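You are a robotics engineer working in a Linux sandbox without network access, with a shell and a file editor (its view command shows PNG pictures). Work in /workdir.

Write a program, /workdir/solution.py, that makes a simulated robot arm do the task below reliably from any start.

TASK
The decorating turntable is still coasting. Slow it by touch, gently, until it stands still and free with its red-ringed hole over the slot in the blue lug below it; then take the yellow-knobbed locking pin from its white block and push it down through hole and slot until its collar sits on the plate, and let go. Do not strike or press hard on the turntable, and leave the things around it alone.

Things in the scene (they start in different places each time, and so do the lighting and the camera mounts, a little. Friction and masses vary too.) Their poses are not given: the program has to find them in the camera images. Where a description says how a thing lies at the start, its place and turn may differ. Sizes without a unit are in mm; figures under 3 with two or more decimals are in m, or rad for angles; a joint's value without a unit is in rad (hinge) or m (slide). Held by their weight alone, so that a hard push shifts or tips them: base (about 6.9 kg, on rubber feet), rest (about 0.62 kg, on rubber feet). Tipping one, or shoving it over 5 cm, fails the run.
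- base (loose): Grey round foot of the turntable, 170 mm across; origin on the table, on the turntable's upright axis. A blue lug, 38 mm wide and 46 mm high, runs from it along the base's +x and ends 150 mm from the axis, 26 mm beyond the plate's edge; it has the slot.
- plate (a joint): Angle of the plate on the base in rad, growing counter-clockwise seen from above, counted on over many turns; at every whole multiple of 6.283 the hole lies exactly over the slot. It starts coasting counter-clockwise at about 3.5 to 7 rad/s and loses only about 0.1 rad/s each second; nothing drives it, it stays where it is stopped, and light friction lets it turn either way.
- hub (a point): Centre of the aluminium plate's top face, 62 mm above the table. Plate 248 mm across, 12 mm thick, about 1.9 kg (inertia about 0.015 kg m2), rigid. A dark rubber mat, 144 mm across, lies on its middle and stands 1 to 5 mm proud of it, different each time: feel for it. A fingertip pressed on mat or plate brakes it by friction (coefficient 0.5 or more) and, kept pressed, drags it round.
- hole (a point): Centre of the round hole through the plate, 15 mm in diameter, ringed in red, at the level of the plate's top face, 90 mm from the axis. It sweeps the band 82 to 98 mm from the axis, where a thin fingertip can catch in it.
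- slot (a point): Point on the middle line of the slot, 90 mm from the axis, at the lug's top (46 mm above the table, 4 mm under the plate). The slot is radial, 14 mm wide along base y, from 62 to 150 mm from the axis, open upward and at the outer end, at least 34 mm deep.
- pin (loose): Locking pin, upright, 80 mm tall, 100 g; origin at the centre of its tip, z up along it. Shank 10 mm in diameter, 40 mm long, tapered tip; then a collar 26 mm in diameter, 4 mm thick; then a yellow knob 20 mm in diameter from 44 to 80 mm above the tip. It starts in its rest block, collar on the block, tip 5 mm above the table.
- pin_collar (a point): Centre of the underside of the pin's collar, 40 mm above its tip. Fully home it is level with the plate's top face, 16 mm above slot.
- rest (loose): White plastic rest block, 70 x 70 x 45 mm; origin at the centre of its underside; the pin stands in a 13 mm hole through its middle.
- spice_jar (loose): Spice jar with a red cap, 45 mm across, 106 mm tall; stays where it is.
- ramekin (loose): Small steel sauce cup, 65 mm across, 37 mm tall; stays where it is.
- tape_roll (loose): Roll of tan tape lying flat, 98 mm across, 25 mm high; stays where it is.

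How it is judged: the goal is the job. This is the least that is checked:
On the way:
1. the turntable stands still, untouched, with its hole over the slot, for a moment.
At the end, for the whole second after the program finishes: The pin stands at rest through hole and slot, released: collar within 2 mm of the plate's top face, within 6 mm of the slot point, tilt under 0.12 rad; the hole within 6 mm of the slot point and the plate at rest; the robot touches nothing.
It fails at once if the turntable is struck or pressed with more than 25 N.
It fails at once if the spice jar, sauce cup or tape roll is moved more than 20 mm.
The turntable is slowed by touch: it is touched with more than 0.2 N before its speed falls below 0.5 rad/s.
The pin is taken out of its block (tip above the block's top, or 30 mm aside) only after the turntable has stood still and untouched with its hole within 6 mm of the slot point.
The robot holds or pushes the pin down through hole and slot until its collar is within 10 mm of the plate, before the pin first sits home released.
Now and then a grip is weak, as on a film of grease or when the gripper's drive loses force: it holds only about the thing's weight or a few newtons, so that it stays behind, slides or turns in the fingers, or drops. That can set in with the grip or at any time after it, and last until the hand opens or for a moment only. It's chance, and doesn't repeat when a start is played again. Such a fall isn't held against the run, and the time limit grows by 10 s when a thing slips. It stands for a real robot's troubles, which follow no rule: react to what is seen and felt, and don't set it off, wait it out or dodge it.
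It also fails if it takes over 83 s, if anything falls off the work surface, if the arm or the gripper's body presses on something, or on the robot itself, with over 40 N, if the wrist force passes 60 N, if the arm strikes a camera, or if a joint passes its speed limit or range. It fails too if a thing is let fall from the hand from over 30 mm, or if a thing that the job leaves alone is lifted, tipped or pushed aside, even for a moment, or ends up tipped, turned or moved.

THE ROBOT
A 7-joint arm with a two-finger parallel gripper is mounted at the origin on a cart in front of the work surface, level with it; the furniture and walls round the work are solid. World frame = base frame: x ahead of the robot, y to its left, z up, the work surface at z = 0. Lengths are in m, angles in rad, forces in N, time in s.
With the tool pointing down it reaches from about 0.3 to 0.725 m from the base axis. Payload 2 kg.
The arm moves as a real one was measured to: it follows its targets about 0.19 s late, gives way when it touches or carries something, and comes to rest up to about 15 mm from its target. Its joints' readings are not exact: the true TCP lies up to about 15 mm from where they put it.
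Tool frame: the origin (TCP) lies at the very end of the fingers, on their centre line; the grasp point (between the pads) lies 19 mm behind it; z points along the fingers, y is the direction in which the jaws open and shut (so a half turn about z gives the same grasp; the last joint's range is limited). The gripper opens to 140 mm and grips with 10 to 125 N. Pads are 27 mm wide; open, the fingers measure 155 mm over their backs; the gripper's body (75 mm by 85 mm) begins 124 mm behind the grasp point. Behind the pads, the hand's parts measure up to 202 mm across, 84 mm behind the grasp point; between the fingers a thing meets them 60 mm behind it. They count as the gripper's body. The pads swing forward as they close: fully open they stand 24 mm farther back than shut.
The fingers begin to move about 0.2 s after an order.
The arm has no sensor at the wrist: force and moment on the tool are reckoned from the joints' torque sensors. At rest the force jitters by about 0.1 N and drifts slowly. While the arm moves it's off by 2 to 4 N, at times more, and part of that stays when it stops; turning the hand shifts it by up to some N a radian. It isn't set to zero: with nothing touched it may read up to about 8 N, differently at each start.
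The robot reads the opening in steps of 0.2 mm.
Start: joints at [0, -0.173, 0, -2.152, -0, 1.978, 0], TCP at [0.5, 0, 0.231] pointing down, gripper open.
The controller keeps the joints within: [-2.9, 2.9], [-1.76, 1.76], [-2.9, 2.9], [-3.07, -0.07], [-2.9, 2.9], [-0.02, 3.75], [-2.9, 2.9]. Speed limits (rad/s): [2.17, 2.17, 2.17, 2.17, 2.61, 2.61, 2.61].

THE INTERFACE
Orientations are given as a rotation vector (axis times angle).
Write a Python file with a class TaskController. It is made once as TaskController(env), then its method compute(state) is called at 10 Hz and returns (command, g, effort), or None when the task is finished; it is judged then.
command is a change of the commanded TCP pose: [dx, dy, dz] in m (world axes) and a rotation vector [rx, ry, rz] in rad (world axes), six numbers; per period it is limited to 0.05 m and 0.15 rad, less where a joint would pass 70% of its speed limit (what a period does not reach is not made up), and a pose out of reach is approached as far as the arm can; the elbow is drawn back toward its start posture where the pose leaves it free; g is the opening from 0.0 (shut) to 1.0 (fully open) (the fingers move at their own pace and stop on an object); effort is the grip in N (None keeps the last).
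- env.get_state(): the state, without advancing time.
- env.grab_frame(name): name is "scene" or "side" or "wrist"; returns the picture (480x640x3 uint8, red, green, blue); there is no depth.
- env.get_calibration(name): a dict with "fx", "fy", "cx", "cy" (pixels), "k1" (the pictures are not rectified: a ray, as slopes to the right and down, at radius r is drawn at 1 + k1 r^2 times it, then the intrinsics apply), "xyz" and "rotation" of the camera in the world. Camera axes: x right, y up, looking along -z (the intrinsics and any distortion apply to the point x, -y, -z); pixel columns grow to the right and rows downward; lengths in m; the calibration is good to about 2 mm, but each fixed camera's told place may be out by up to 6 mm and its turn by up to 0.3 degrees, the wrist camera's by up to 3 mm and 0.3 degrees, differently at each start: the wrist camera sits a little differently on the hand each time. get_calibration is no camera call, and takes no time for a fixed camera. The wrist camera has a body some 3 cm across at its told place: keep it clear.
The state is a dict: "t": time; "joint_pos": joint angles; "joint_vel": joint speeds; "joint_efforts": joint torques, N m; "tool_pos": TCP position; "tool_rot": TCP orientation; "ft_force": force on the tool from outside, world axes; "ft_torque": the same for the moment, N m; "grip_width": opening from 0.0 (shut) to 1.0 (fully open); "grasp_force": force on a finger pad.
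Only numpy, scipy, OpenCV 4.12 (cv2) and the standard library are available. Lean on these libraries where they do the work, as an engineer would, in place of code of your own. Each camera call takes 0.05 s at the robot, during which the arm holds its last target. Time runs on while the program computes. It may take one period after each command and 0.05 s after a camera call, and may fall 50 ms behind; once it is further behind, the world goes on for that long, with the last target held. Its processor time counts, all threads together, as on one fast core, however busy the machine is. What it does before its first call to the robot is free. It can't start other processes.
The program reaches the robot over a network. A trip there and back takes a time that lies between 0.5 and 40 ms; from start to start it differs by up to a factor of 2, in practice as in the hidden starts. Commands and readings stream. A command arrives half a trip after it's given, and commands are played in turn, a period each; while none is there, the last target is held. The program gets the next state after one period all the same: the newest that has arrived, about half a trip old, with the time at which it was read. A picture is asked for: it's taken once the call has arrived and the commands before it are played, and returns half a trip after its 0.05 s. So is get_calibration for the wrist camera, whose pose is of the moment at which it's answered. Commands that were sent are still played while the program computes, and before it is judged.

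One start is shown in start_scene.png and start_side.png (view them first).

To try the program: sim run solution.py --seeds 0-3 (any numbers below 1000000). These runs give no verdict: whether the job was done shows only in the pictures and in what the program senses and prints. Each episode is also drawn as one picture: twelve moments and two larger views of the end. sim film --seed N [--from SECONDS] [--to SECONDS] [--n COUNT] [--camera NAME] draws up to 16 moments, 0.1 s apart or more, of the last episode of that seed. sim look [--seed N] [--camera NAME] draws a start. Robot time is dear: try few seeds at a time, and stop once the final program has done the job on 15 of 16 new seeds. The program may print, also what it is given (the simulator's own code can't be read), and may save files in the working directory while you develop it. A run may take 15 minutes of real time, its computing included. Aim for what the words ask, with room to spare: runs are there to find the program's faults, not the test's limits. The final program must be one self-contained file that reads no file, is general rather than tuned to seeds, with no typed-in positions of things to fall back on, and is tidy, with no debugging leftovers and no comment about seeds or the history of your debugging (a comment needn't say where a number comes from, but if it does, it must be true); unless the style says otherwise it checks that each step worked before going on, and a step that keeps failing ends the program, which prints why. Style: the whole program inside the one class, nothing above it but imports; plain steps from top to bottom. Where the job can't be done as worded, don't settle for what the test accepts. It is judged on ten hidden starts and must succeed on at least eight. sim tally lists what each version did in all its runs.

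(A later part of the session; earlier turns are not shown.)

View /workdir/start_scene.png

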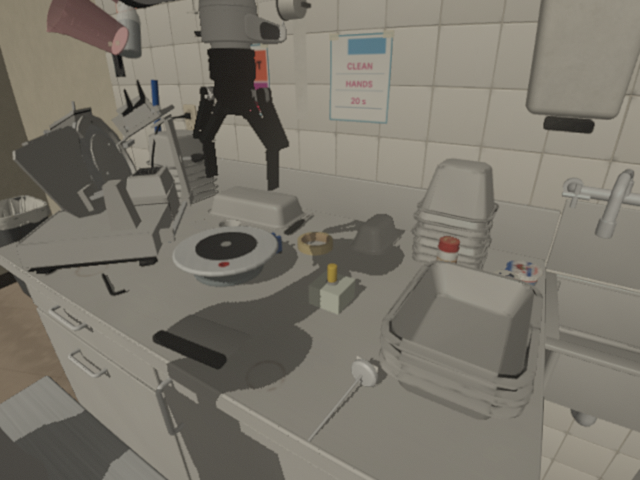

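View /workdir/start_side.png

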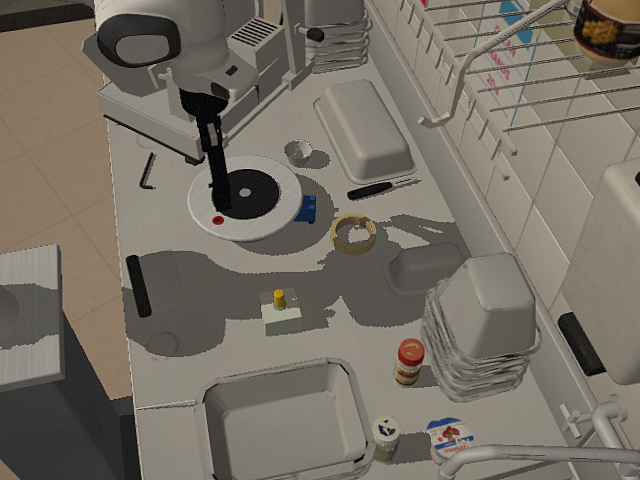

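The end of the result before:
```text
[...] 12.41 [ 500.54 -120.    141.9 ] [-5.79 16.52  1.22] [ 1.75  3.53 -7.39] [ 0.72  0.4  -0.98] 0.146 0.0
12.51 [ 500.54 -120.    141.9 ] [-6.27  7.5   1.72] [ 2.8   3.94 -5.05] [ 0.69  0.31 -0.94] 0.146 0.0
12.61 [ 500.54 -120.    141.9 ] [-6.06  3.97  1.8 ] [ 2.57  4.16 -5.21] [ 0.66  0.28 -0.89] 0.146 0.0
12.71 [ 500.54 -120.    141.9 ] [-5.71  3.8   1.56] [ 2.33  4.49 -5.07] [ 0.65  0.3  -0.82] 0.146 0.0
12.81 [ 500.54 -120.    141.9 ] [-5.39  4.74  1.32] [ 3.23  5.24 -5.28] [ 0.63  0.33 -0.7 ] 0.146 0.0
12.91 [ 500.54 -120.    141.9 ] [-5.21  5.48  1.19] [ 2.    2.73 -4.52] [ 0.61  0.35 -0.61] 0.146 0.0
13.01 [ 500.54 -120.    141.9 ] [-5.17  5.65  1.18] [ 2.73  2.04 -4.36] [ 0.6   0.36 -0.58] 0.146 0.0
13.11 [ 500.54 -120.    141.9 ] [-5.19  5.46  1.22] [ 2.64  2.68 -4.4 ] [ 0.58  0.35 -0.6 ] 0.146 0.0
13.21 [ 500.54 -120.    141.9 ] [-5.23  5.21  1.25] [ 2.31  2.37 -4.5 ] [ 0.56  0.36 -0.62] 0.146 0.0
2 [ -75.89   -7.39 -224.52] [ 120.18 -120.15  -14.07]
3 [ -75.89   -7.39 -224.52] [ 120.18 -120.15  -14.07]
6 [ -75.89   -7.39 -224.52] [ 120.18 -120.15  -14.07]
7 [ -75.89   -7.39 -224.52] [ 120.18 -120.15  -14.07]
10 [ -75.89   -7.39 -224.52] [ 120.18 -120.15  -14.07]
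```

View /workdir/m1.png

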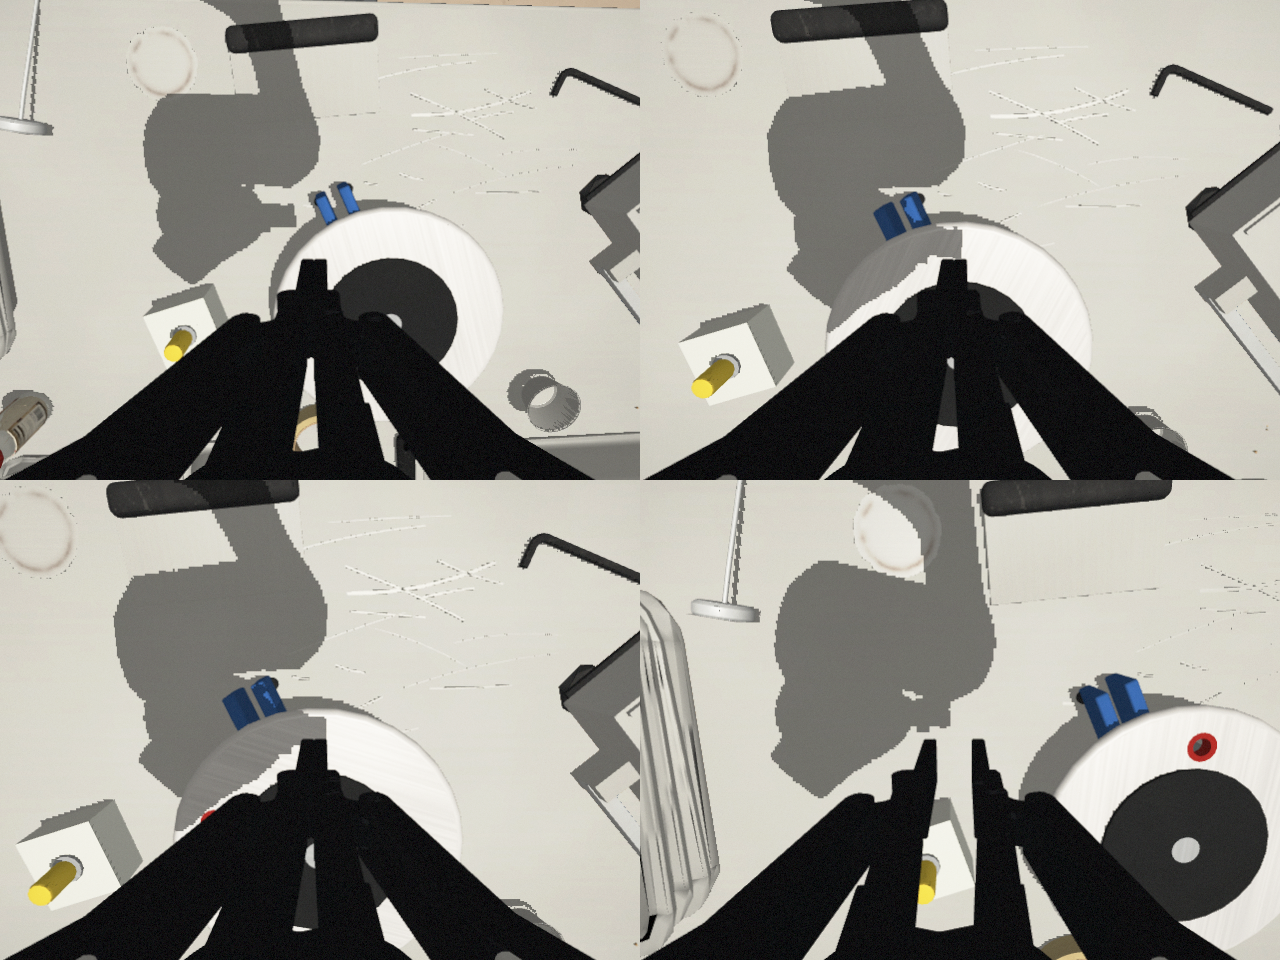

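```bash
cd /workdir; cat > solution.py <<'E'
import cv2
import numpy as np
from scipy.optimize import least_squares
from scipy.spatial.transform import Rotation


class TaskController:
    """Brakes the turntable, turns its hole over the slot and locks it with the pin."""

    MAT_R, PLATE_R, HOLE_R = 0.072, 0.124, 0.090
    PLATE_Z, MAT_PROUD, LUG_DROP, LUG_WIDTH = 0.062, 0.003, 0.016, 0.038
    KNOB_R, KNOB_FROM, KNOB_TO, COLLAR_AT = 0.010, 0.044, 0.080, 0.040
    TOUCH_R = 0.050
    PRESS = 6.0
    LAG = 0.3
    UP = np.array([0.0, 0.0, 1.0])

    def __init__(self, env):
        self.env = env
        self.state = env.get_state()
        self.pos, self.rot = self.tool()
        self.sent_pos, self.sent_rot = self.tool()
        self.trim, self.twist = np.zeros(3), np.zeros(3)
        self.history = []
        self.forces = []
        self.opening, self.effort = 1.0, 40.0
        self.cameras = {name: env.get_calibration(name) for name in ("side", "scene", "wrist")}
        wrist = self.cameras["wrist"]
        self.mount_pos = self.rot.inv().apply(wrist["xyz"] - self.pos)
        self.mount_rot = self.rot.inv() * Rotation.from_rotvec(wrist["rotation"])
        self.steps = self.job()

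    def compute(self, state):
        self.state = state
        self.forces.append(state["ft_force"][2])
        try:
            return next(self.steps, None)
        except RuntimeError as reason:
            print(f"Stopped at {state['t']:.1f} s: {reason}")
            return None

    def job(self):
        self.find_things()
        yield from self.survey()
        yield from self.brake()
        yield from self.align()
        yield from self.pick_pin()
        yield from self.insert_pin()

    def find_things(self):
        views = {name: self.look(name) for name in self.cameras}
        xs, ys = np.arange(0.2, 0.85, 0.004), np.arange(-0.5, 0.5, 0.004)
        grid = np.stack(np.meshgrid(xs, ys, [self.PLATE_Z + self.MAT_PROUD], indexing="ij"), -1)[:, :, 0]
        scores = {name: self.mat_score(views[name], grid) for name in ("side", "scene")}
        total = sum(scores.values())
        guess = grid.reshape(-1, 3)[np.argmax(total)]
        near = np.linalg.norm(grid - guess, axis=-1) < 0.025
        self.hubs = {name: grid[near][np.argmax(score[near])] - self.MAT_PROUD * self.UP for name, score in scores.items()}
        self.hub = self.hubs["wrist"] = self.hubs["side"].copy()
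        angles = np.radians(np.arange(360))
        blue = sum(self.sample(self.blueness(view), view, self.around(self.hubs[name] - 0.02 * self.UP, np.arange(0.128, 0.15, 0.004)[:, None], angles)).mean(0) for name, view in views.items())
        self.slot_angle, strength = self.peak_angle(blue, 14)
        if strength < 0.03:
            raise RuntimeError("the blue lug is not to be seen")
        view = views["side"]
        self.knob = grid.reshape(-1, 3)[np.argmax(cv2.blur(self.sample(self.yellowness(view), view, grid), (5, 5)))]
        self.note("found", self.hubs, self.slot_angle, strength, self.knob)

    def note(self, *a):
        print("%.1f" % self.state["t"], *a)

    def survey(self):
        bearing = np.arctan2(self.hub[1], self.hub[0])
        self.yaw = bearing + np.clip(self.wrap(self.slot_angle - bearing - np.pi), -2.3, 2.3)
        for _ in range(3):
            yield from self.go_over_slot(0.08)
            view = self.look("wrist")
            if self.measure_turntable(view, 0.025):
                return
        raise RuntimeError("the wrist camera cannot make out the mat and the lug")

    def go_over_slot(self, height):
        rot = self.pointing_down(self.yaw)
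        pos = self.around(self.hub, self.HOLE_R, self.slot_angle) - rot.apply(self.mount_pos)
        pos[2] = self.hub[2] + height
        yield from self.move(pos, rot)
        yield from self.wait(4)

    def measure_turntable(self, view, reach):
        mat = self.fit_mat(view, self.hub + self.MAT_PROUD * self.UP, reach)
        if mat is None:
            return False
        self.hub = self.hubs["wrist"] = mat - self.MAT_PROUD * self.UP
        angle = self.fit_lug(view)
        self.note("turntable", self.hub, angle)
        if angle is None:
            return False
        self.slot_angle = angle
        return True

    def brake(self):
        self.opening = 0.0
        self.mat_z = self.hub[2] + self.MAT_PROUD
        angle = self.base_line()
        yield from self.press_mat(angle, 0.014)
        last = hole = None
        for _ in range(12):
            yield from self.keep_pressed()
            yield from self.keep_pressed()
            last, hole = hole, self.hole_angle_roughly()
            self.note("brake", hole)
            if last is not None and hole is not None and abs(self.wrap(hole - last)) < 0.03:
                yield from self.drag(angle, self.wrap(self.slot_angle - hole))
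                break
        yield from self.lift_off()

    def base_line(self):
        bearing = np.arctan2(self.hub[1], self.hub[0])
        return bearing if np.cos(bearing - self.slot_angle) > 0 else bearing + np.pi

    def align(self):
        for _ in range(5):
            yield from self.go_over_slot(0.05)
            view = self.look("wrist")
            if not self.measure_turntable(view, 0.008):
                continue
            first = self.hole_error(view)
            yield from self.wait(4)
            error = self.hole_error(self.look("wrist"))
            self.note("align", first, error)
            if first is not None and error is not None and abs(error) < 0.015 and abs(error - first) < 0.003:
                return
            if error is None:
                hole = self.hole_angle_roughly()
                if hole is None:
                    continue
                error = self.wrap(self.slot_angle - hole)
            angle = self.base_line() - error
            yield from self.press_mat(angle, 0.007)
            for _ in range(5):
                seen = self.hole_error(self.look("wrist"))
                self.note("fine", seen)
                error = error if seen is None else seen
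                if abs(error) < 0.006:
                    break
                yield from self.drag(angle, error)
                angle, error = angle + error, 0.0
            yield from self.lift_off()
            self.note("lifted", self.hole_error(self.look("wrist")))
        raise RuntimeError("the hole will not stay over the slot")

    def press_mat(self, angle, gap):
        pos = self.around(self.hub, self.TOUCH_R, angle)
        pos[2] = self.mat_z + gap + 0.005
        yield from self.move(pos, self.pointing_down(self.yaw))
        yield from self.wait(3)
        if not (yield from self.feel_down(self.mat_z - 0.02, 0.012)):
            raise RuntimeError("the fingertip did not feel the mat")
        self.mat_z = self.tool()[0][2]
        self.note("touch", self.mat_z, self.hub[2] + self.MAT_PROUD)

    def feel_down(self, lowest, speed):
        start = len(self.forces)
        while self.pos[2] > lowest:
            self.pos = self.pos - 0.1 * speed * self.UP
            yield self.command()
            self.force_zero = np.median(self.forces[start - 3:max(start, len(self.forces) - 4)][-10:])
            if min(self.forces[-2:]) - self.force_zero > 3.0 or self.forces[-1] - self.force_zero > 6.0:
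                return True
        return False

    def keep_pressed(self):
        excess = np.mean(self.forces[-2:]) - self.force_zero - self.PRESS
        self.pos = self.pos + np.clip(0.00012 * excess, -0.0008, 0.0015) * self.UP
        yield self.command(hold=(1, 1, 0))

    def drag(self, start, turn):
        count = int(np.ceil(3 + 9 * abs(turn)))
        for share in self.ease(count):
            self.pos = np.r_[self.around(self.hub, self.TOUCH_R, start + share * turn)[:2], self.pos[2]]
            yield from self.keep_pressed()
        for _ in range(5):
            yield from self.keep_pressed()

    def lift_off(self):
        top = self.mat_z + 0.012
        while self.pos[2] < top:
            self.pos = self.pos + 0.003 * self.UP
            yield self.command(hold=(0, 0, 0))
        for _ in range(3):
            yield self.command(hold=(0, 0, 0))

    def pick_pin(self):
        rot = self.pointing_down(self.yaw)
        self.opening = 0.4
        table = self.hub[2] - self.PLATE_Z
        tip = np.r_[self.knob[:2], table + 0.005]
        yield from self.move(tip + 0.115 * self.UP + rot.apply([0.02, 0, 0]), rot)
        yield from self.wait(4)
        tip = self.fit_pin(self.look("wrist"), tip)
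        feel = self.mat_z - self.hub[2] - self.MAT_PROUD
        yield from self.move(tip + (0.09 + feel) * self.UP, rot)
        yield from self.settle(0.002)
        tip = self.fit_pin(self.look("wrist"), tip)
        yield from self.move(tip + (0.051 + feel) * self.UP, rot, speed=0.04)
        yield from self.settle(0.0015)
        tip = self.fit_pin(self.look("wrist"), tip)
        self.opening = 0.0
        for _ in range(8):
            yield self.command(hold=(0, 0, 0))
        tip = self.fit_pin(self.look("wrist"), tip)
        pos, now = self.tool()
        self.held = now.inv().apply(tip - pos)
        self.note("held", self.held, self.state["grip_width"], self.state["grasp_force"])
        yield from self.move(self.pos + 0.085 * self.UP, rot, speed=0.1)
        self.look("wrist")

    def insert_pin(self):
        rot = self.pointing_down(self.yaw)
        slot = self.around(self.hub, self.HOLE_R, self.slot_angle)
        yield from self.move(slot + 0.025 * self.UP - rot.apply(self.held - [0.025, 0, 0]), rot)
        yield from self.wait(4)
        view = self.look("wrist")
        hole = self.fit_ring(view)
        self.note("hole", hole, slot)
        if hole is None:
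            raise RuntimeError("no hole")
        yield from self.move(hole + 0.012 * self.UP - rot.apply(self.held), rot, speed=0.05)
        yield from self.settle(0.001)
        self.look("wrist"); self.look("side"); self.look("scene")
        home = hole[2] - self.COLLAR_AT - rot.apply(self.held)[2]
        felt = yield from self.feel_down(home - 0.012, 0.02)
        self.note("down", felt, self.tool()[0][2] - home)
        self.look("wrist")
        self.opening = 0.4
        for _ in range(6):
            yield self.command(hold=(0, 0, 0))
        yield from self.move(self.pos + 0.07 * self.UP, rot)
        yield from self.wait(4)
        tip = self.fit_pin(self.look("wrist"), hole - self.COLLAR_AT * self.UP)
        self.note("end", tip - hole)

    # Motion

    def tool(self):
        return np.array(self.state["tool_pos"]), Rotation.from_rotvec(self.state["tool_rot"])

    def command(self, hold=(1, 1, 1)):
        pos, rot = self.tool()
        self.history.append((self.pos, self.rot))
        recent = self.history[-6:]
        due_pos, due_rot = self.history[-4:][0]
        calm = np.ptp([p for p, _ in recent], axis=0).max() < 0.025 and (recent[0][1].inv() * self.rot).magnitude() < 0.05
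        if calm:
            self.trim = np.clip(self.trim + np.clip(0.25 * (due_pos - pos), -0.0015, 0.0015) * hold, -0.02, 0.02)
            if all(hold):
                self.twist = np.clip(self.twist + 0.1 * (due_rot * rot.inv()).as_rotvec(), -0.04, 0.04)
        target_pos, target_rot = self.pos + self.trim, Rotation.from_rotvec(self.twist) * self.rot
        step = np.r_[target_pos - self.sent_pos, (target_rot * self.sent_rot.inv()).as_rotvec()]
        self.sent_pos, self.sent_rot = target_pos, target_rot
        return step, self.opening, self.effort

    def move(self, pos, rot, speed=0.2):
        start_pos, start_rot = self.pos, self.rot
        turn = (rot * start_rot.inv()).as_rotvec()
        seconds = max(np.linalg.norm(pos - start_pos) / speed, np.linalg.norm(turn) / 0.95)
        for share in self.ease(int(np.ceil(10 * seconds)) + 2):
            self.pos = start_pos + share * (pos - start_pos)
            self.rot = Rotation.from_rotvec(share * turn) * start_rot
            yield self.command()

    def wait(self, periods):
        for _ in range(periods):
            yield self.command()

    def settle(self, tolerance):
        yield from self.wait(3)
        for _ in range(15):
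            if np.linalg.norm((self.tool()[0] - self.pos) * [1, 1, 0.5]) < tolerance:
                return
            yield self.command()

    @staticmethod
    def ease(count):
        u = np.arange(1, count + 1) / count
        return u * u * (3 - 2 * u)

    @staticmethod
    def pointing_down(yaw):
        return Rotation.from_euler("xz", [np.pi, yaw])

    @staticmethod
    def wrap(angle):
        return (angle + np.pi) % (2 * np.pi) - np.pi

    @staticmethod
    def around(centre, radius, angle):
        x, y = radius * np.cos(angle), radius * np.sin(angle)
        return centre + np.stack([x, y, np.zeros_like(x)], -1)

    # Vision

    def look(self, name):
        view = dict(self.cameras[name], image=self.env.grab_frame(name).astype(np.float32))
        view["turn"] = Rotation.from_rotvec(view["rotation"]).as_matrix()
        if name == "wrist":
            self.state = self.env.get_state()
            pos, rot = self.tool()
            view["xyz"], view["turn"] = pos + rot.apply(self.mount_pos), (rot * self.mount_rot).as_matrix()
        return view

    @staticmethod
    def project(view, points):
        local = (points - view["xyz"]) @ view["turn"]
        slopes = local[..., :2] * [1, -1] / np.maximum(-local[..., 2:], 1e-3)
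        squared = np.minimum((slopes ** 2).sum(-1, keepdims=True), 2.0)
        return slopes * (1 + view["k1"] * squared) * [view["fx"], view["fy"]] + [view["cx"], view["cy"]]

    @staticmethod
    def on_level(view, pixels, z):
        matrix = np.array([[view["fx"], 0, view["cx"]], [0, view["fy"], view["cy"]], [0, 0, 1]])
        slopes = cv2.undistortPoints(np.array(pixels, float).reshape(-1, 1, 2), matrix, np.array([view["k1"], 0, 0, 0]))[:, 0]
        rays = np.c_[slopes * [1, -1], -np.ones(len(slopes))] @ view["turn"].T
        return view["xyz"] + rays * ((z - view["xyz"][2]) / rays[:, 2:])

    def sample(self, channel, view, points, border=cv2.BORDER_CONSTANT):
        return cv2.remap(channel, self.project(view, points).astype(np.float32), None, cv2.INTER_LINEAR, borderMode=border)

    @staticmethod
    def redness(view):
        r, g, b = cv2.split(view["image"])
        return np.clip((r - np.maximum(g, b)) / (r + 20) - 0.2, 0, 1)

    @staticmethod
    def blueness(view):
        r, g, b = cv2.split(view["image"])
        return np.clip((b - r) / (b + 20) - 0.2, 0, 1)

    @staticmethod
    def yellowness(view):
        r, g, b = cv2.split(view["image"])
        return np.clip((np.minimum(r, 1.25 * g) - b - np.maximum(r - 1.5 * g, 0) * 3) / (r + 20) - 0.3, 0, 1)

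    @staticmethod
    def peak_angle(profile, half_width):
        offsets = np.arange(-half_width, half_width + 1)
        windows = profile[(np.arange(360)[:, None] + offsets) % 360]
        best = np.argmax(windows.sum(1))
        window = profile[(best + 2 * offsets) % 360]
        return np.radians(best + 2 * (window @ offsets) / (window.sum() + 1e-9)), windows[best].mean()

    def mat_score(self, view, grid):
        level = np.log(self.sample(view["image"].mean(2), view, grid, cv2.BORDER_REPLICATE) + 10)
        cell = grid[1, 0, 0] - grid[0, 0, 0]
        radius = np.hypot(*np.mgrid[-31:32, -31:32]) * cell
        mat, plate = (radius > 0.015) & (radius < self.MAT_R), (radius > self.MAT_R) & (radius < self.PLATE_R - 0.01)
        return cv2.filter2D(level, -1, plate / plate.sum() - mat / mat.sum())

    def fit_mat(self, view, centre, reach):
        grey = view["image"].mean(2)
        angles = np.linspace(0, 2 * np.pi, 180, endpoint=False)
        for span in (reach, 0.004, 0.003):
            radii = self.MAT_R + np.arange(-span - 0.003, span + 0.003, 0.00025)
            profile = self.sample(grey, view, self.around(centre, radii, angles[:, None]))
            rise = np.log(profile[:, 16:] + 10) - np.log(profile[:, :-16] + 10)
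            edges = []
            for angle, row, i, contrast in zip(angles, profile, rise.argmax(1), rise.max(1)):
                part = row[max(i - 4, 0):i + 21]
                dark, light = part[:4].mean(), part[-4:].mean()
                if contrast > 0.6 and dark > 2 and light > 1.8 * dark:
                    inside = ((light - part) / (light - dark)).clip(0, 1).sum()
                    edges.append(self.around(centre, radii[max(i - 4, 0)] + (inside - 0.5) * 0.00025, angle))
            if len(edges) < 45:
                return None
            eye, rays = view["xyz"], np.array(edges) - view["xyz"]
            misfit = lambda c: np.linalg.norm(eye + rays * (c[2] - eye[2]) / rays[:, 2:] - c, axis=1) - self.MAT_R
            fit = least_squares(misfit, centre, loss="cauchy", f_scale=span / 10, x_scale=0.01)
            centre = fit.x
        return centre if (abs(fit.fun) < 0.0007).sum() >= 45 else None

    def fit_lug(self, view):
        radii, across = np.arange(0.133, 0.145, 0.001)[:, None], np.arange(-0.06, 0.06, 0.00025)
        angle, blue = self.slot_angle, self.blueness(view)
        for _ in range(2):
            line = self.around(self.hub - self.LUG_DROP * self.UP, radii, angle)
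            profile = self.sample(blue, view, line + self.around(0, across, angle + np.pi / 2)).mean(0)
            found = across[profile > max(0.4 * profile.max(), 0.08)]
            if len(found) < 2:
                return None
            angle += np.arctan2((found[0] + found[-1]) / 2, radii.mean())
        self.note("lug width", np.ptp(found))
        return angle if abs(np.ptp(found) - self.LUG_WIDTH) < 0.004 else None

    @staticmethod
    def outline(channel, pixel, reach):
        corner = np.maximum(np.round(pixel).astype(int) - reach, 0)
        crop = channel[corner[1]:corner[1] + 2 * reach, corner[0]:corner[0] + 2 * reach]
        if crop.size == 0 or crop.max() < 0.15:
            return None
        crop = cv2.resize(crop, None, fx=3, fy=3, interpolation=cv2.INTER_LINEAR)
        contours, _ = cv2.findContours((crop > 0.3 * crop.max()).astype(np.uint8), cv2.RETR_EXTERNAL, cv2.CHAIN_APPROX_NONE)
        return (max(contours, key=cv2.contourArea)[:, 0] - 1) / 3 + corner

    def fit_ring(self, view):
        slot = self.around(self.hub, self.HOLE_R, self.slot_angle)
        outline = self.outline(self.redness(view), self.project(view, slot), 90)
        if outline is None or len(outline) < 100:
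            return None
        rim = self.on_level(view, outline, self.hub[2])[:, :2]
        centre, radius = cv2.minEnclosingCircle((rim * 1000).astype(np.float32))
        fit = least_squares(lambda c: np.linalg.norm(rim * 1000 - c[:2], axis=1) - c[2], [*centre, radius], loss="cauchy", f_scale=0.3)
        self.note("ring", fit.x, (abs(fit.fun) < 0.6).mean())
        if not 9 < fit.x[2] < 16 or (abs(fit.fun) < 0.6).mean() < 0.5:
            return None
        return np.r_[fit.x[:2] / 1000, self.hub[2]]

    def hole_error(self, view):
        hole = self.fit_ring(view)
        if hole is None:
            return None
        x, y, _ = hole - self.hub
        return self.wrap(self.slot_angle - np.arctan2(y, x))

    def hole_angle_roughly(self):
        for name in ("side", "scene", "wrist"):
            view = self.look(name)
            band = self.around(self.hubs[name], np.arange(0.078, 0.103, 0.002)[:, None], np.radians(np.arange(360)))
            angle, strength = self.peak_angle(self.sample(self.redness(view), view, band).mean(0), 8)
            if strength > 0.04:
                return angle
        return None

    def fit_pin(self, view, tip):
        outline = self.outline(self.yellowness(view), self.project(view, tip + 0.062 * self.UP), 90)
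        if outline is None:
            raise RuntimeError("no pin")
        ways = self.around(0, 1.0, np.linspace(0, 2 * np.pi, 24, endpoint=False))[:, :2]
        seen = (outline @ ways.T).max(0)
        circle = self.around(0, self.KNOB_R, np.linspace(0, 2 * np.pi, 36, endpoint=False))
        knob = np.r_[circle + self.KNOB_FROM * self.UP, circle + self.KNOB_TO * self.UP]
        fit = least_squares(lambda c: (self.project(view, knob + [c[0], c[1], tip[2]]) @ ways.T).max(0) - seen, tip[:2], x_scale=0.01, loss="soft_l1")
        self.note("pin", fit.x, fit.fun.mean(), fit.fun.std())
        return np.r_[fit.x, tip[2]]
E
cat > harness.txt <<'E'


import pickle, time
np.set_printoptions(precision=4, suppress=True, linewidth=200)
Base = TaskController
class TaskController(Base):
    def __init__(self, env):
        self.L, self.F = [], []
        Base.__init__(self, env)
        self.fn = '/workdir/d/r%d.pkl' % int(self.cameras['side']['fx'] * 1000)
        print(self.fn)
    def look(self, name):
        v = Base.look(self, name)
        self.F.append(dict(v, name=name, image=v['image'].astype(np.uint8), state=dict(self.state), hub=getattr(self, 'hub', None), slot_angle=getattr(self, 'slot_angle', None)))
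        with open(self.fn + 'f', 'ab' if len(self.F) > 1 else 'wb') as f: pickle.dump(self.F[-1], f)
        return v
    def compute(self, state):
        out = Base.compute(self, state)
        self.L.append((dict(state), self.pos.copy(), self.trim.copy(), getattr(self, 'force_zero', 0), self.rot.as_rotvec()))
        with open(self.fn, 'ab' if len(self.L) > 1 else 'wb') as f: pickle.dump(self.L[-1], f)
        return out
E
cat > go.sh <<'E'
cd /workdir; cat solution.py harness.txt $2 > dev.py; sim run dev.py --seeds $1
E
cat > lib.py <<'E'
import pickle,numpy as np,cv2,sys
from scipy.spatial.transform import Rotation as R
np.set_printoptions(precision=1,suppress=True,linewidth=200)
def load(fn):
    o=[]
    with open(fn,'rb') as f:
        while True:
            try:o.append(pickle.load(f))
            except EOFError: return o
def trace(n,a,b):
    for st,p,tr,fz,r in load(f'/workdir/d/r{n}.pkl'):
        if a<=st['t']<=b: print('%.2f'%st['t'],p*1000,'err',(st['tool_pos']-p)*1000,'trim',tr*1000,'F',np.array(st['ft_force']),'%.1f'%(st['ft_force'][2]-fz),(R.from_rotvec(st['tool_rot'])*R.from_rotvec(r).inv()).as_rotvec()*57.3,'%.3f %.0f'%(st['grip_width'],st['grasp_force']))
def frames(n,a,b,name='wrist',cols=3,step=1,crop=None):
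    ims=[]
    for f in load(f'/workdir/d/r{n}.pklf'):
        if f['name']==name and a<=f['state']['t']<=b:
            im=np.ascontiguousarray(f['image'][...,::-1])
            if crop: im=cv2.resize(im[crop[1]:crop[3],crop[0]:crop[2]],None,fx=2,fy=2,interpolation=cv2.INTER_CUBIC)
            cv2.putText(im,'%.1f'%f['state']['t'],(5,25),0,.8,(0,0,255),2); ims.append(im)
    ims=ims[::step]
    while len(ims)%cols: ims.append(ims[0]*0)
    cv2.imwrite('/workdir/m1.png',np.vstack([np.hstack(ims[i:i+cols]) for i in range(0,len(ims),cols)]))
E
bash go.sh 0
```

```text
seed 0: ran (59.94 s)
  peaks (forces smoothed over 0.04 s; joint_speed as a share of its limit): {'wrist_N': 12.14, 'joint_speed': 0.25}
  printed:
    /workdir/d/r671290.pkl
    0.1 found {'side': array([0.6  , 0.092, 0.062]), 'scene': array([0.608, 0.092, 0.062]), 'wrist': array([0.6  , 0.092, 0.062])} 3.6596734975911764 0.54243565 [ 0.624 -0.12   0.065]
    1.6 lug width 0.037750000000000034
    1.6 turntable [0.6128 0.0806 0.0653] 3.566077077740496
    4.8 touch 0.06787206965658968 0.06832711213474273
    5.0 brake 0.880309633266036
    5.3 brake 0.9912602274920689
    5.5 brake 0.8484554902613486
    5.8 brake 0.7676756405858991
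    6.0 brake 0.7678511809279354
    11.6 lug width 0.03750000000000003
    11.6 turntable [0.6112 0.0821 0.0642] 3.567882129931704
    11.6 ring [520.921   76.753   11.9672] 1.0
    12.1 ring [521.0604  82.6318  11.975 ] 1.0
    12.1 align 0.3676786435050001 0.43270976365986247
    14.5 touch 0.06785870884348312 0.06724034309286314
    14.5 ring [522.5667  99.7741  11.9516] 0.5558912386706949
    14.5 fine 0.6235371048373737
    16.0 ring [536.6832  32.8702  12.1355] 1.0
    16.0 fine -0.15684187536640692
    17.0 ring [523.0417  63.1331  12.1227] 1.0
    17.0 fine 0.214982109120065
    18.1 ring [531.6273  40.5992  12.1198] 1.0
    18.1 fine -0.05376637291593411
    19.0 ring [530.3813  43.0315  12.1137] 1.0
    19.0 fine -0.02332344473084369
    21.1 ring [527.269   51.3535  12.1029] 1.0
    21.1 lifted 0.07579604477542823
    22.0 lug width 0.03750000000000003
    22.0 turntable [0.6119 0.0824 0.063 ] 3.568784656762465
    22.0 ring [526.2859  53.6694  12.0219] 1.0
    22.5 ring [526.5643  53.7933  12.1315] 1.0
    22.5 align 0.10301770909194374 0.10333716251050973
    24.9 touch 0.06787448446107655 0.0660075494325613
    24.9 ring [525.9333  55.5273  12.1919] 1.0
    24.9 fine 0.12382628781216276
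    26.0 ring [529.7966  45.743   12.1939] 1.0
    26.0 fine 0.006840352255185422
    26.9 ring [530.5759  44.1475  12.1737] 1.0
    26.9 fine -0.012912783688481255
    27.9 ring [530.5744  44.1491  12.195 ] 1.0
    27.9 fine -0.012889046863515219
    28.8 ring [530.4458  44.4769  12.1921] 1.0
    28.8 fine -0.008977475531624535
    30.9 ring [529.0089  47.4498  12.1899] 1.0
    30.9 lifted 0.027743534913923895
    31.8 lug width 0.03750000000000003
    31.8 turntable [0.6113 0.0813 0.0628] 3.5669796045712587
    31.8 ring [528.1943  45.5489  12.0542] 1.0
    32.3 ring [528.6232  45.9962  12.1045] 1.0
    32.3 align 0.018989824778525843 0.02167559380672479
    34.6 touch 0.06782337410807869 0.0657985771457229
    34.6 ring [528.8822  48.0707  12.2002] 1.0
    34.6 fine 0.04200790207748639
    35.6 ring [529.0972  47.5476  12.1974] 1.0
    35.6 fine 0.03564083709499499
    36.5 ring [533.4887  38.9789  12.1951] 1.0
    36.5 fine -0.07293441537896328
    37.5 ring [532.991   40.1793  12.1766] 1.0
    37.5 fine -0.05831858955879099
    38.4 ring [525.4349  57.1383  12.1832] 1.0
    38.4 fine 0.15099837197638522
    40.6 ring [536.049   34.707   12.2128] 1.0
    40.6 lifted -0.12920700433733323
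    41.5 lug width 0.03750000000000003
    41.5 turntable [0.6113 0.0819 0.0626] 3.5687846567624666
    41.5 ring [535.3885  32.8867  12.0728] 1.0
    42.0 ring [535.738   33.1252  12.1376] 1.0
    42.0 align -0.14605180016363306 -0.14593194625511607
    44.4 touch 0.06782145423049467 0.0656201663232211
    44.4 ring [536.1654  34.4841  12.2489] 1.0
    44.4 fine -0.1356833367608239
    45.5 ring [533.0456  40.5072  12.2334] 1.0
    45.5 fine -0.059222064584810497
    46.4 ring [526.6839  53.6519  12.1914] 1.0
    46.4 fine 0.10519965877812254
    47.4 ring [530.1249  45.1391  12.2068] 1.0
    47.4 fine 0.002120803844080754
    48.5 ring [536.2728  34.146   12.2034] 1.0
    48.5 lifted -0.13954442688550017
    49.5 lug width 0.03750000000000003
    49.5 turntable [0.6111 0.0818 0.0627] 3.5687846567624675
    49.5 ring [535.985   31.561   12.0828] 1.0
    49.9 ring [536.3036  31.5721  12.1486] 1.0
    49.9 align -0.16298335233010164 -0.1648485196455507
    52.5 touch 0.06774472080267174 0.06571667511213794
    52.6 ring [537.0584  33.1591  12.2154] 1.0
    52.6 fine -0.15473595040373667
    53.6 ring [534.8593  37.4383  12.2136] 1.0
    53.6 fine -0.10046714924646949
    54.6 ring [523.9263  62.384   12.1994] 1.0
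    54.6 fine 0.20746546658569365
    55.6 ring [539.2136  30.031   12.2152] 1.0
    55.6 fine -0.1976265516193525
    56.7 ring [523.9483  62.2377  12.2074] 1.0
    56.7 fine 0.2058119776715479
    58.6 ring [534.8344  36.8835  12.229 ] 1.0
    58.6 lifted -0.10574263131637629
    Stopped at 58.6 s: the hole will not stay over the slot
seed 0 drawn, picture: /workdir/pics/film_2_0.png
1 run
```

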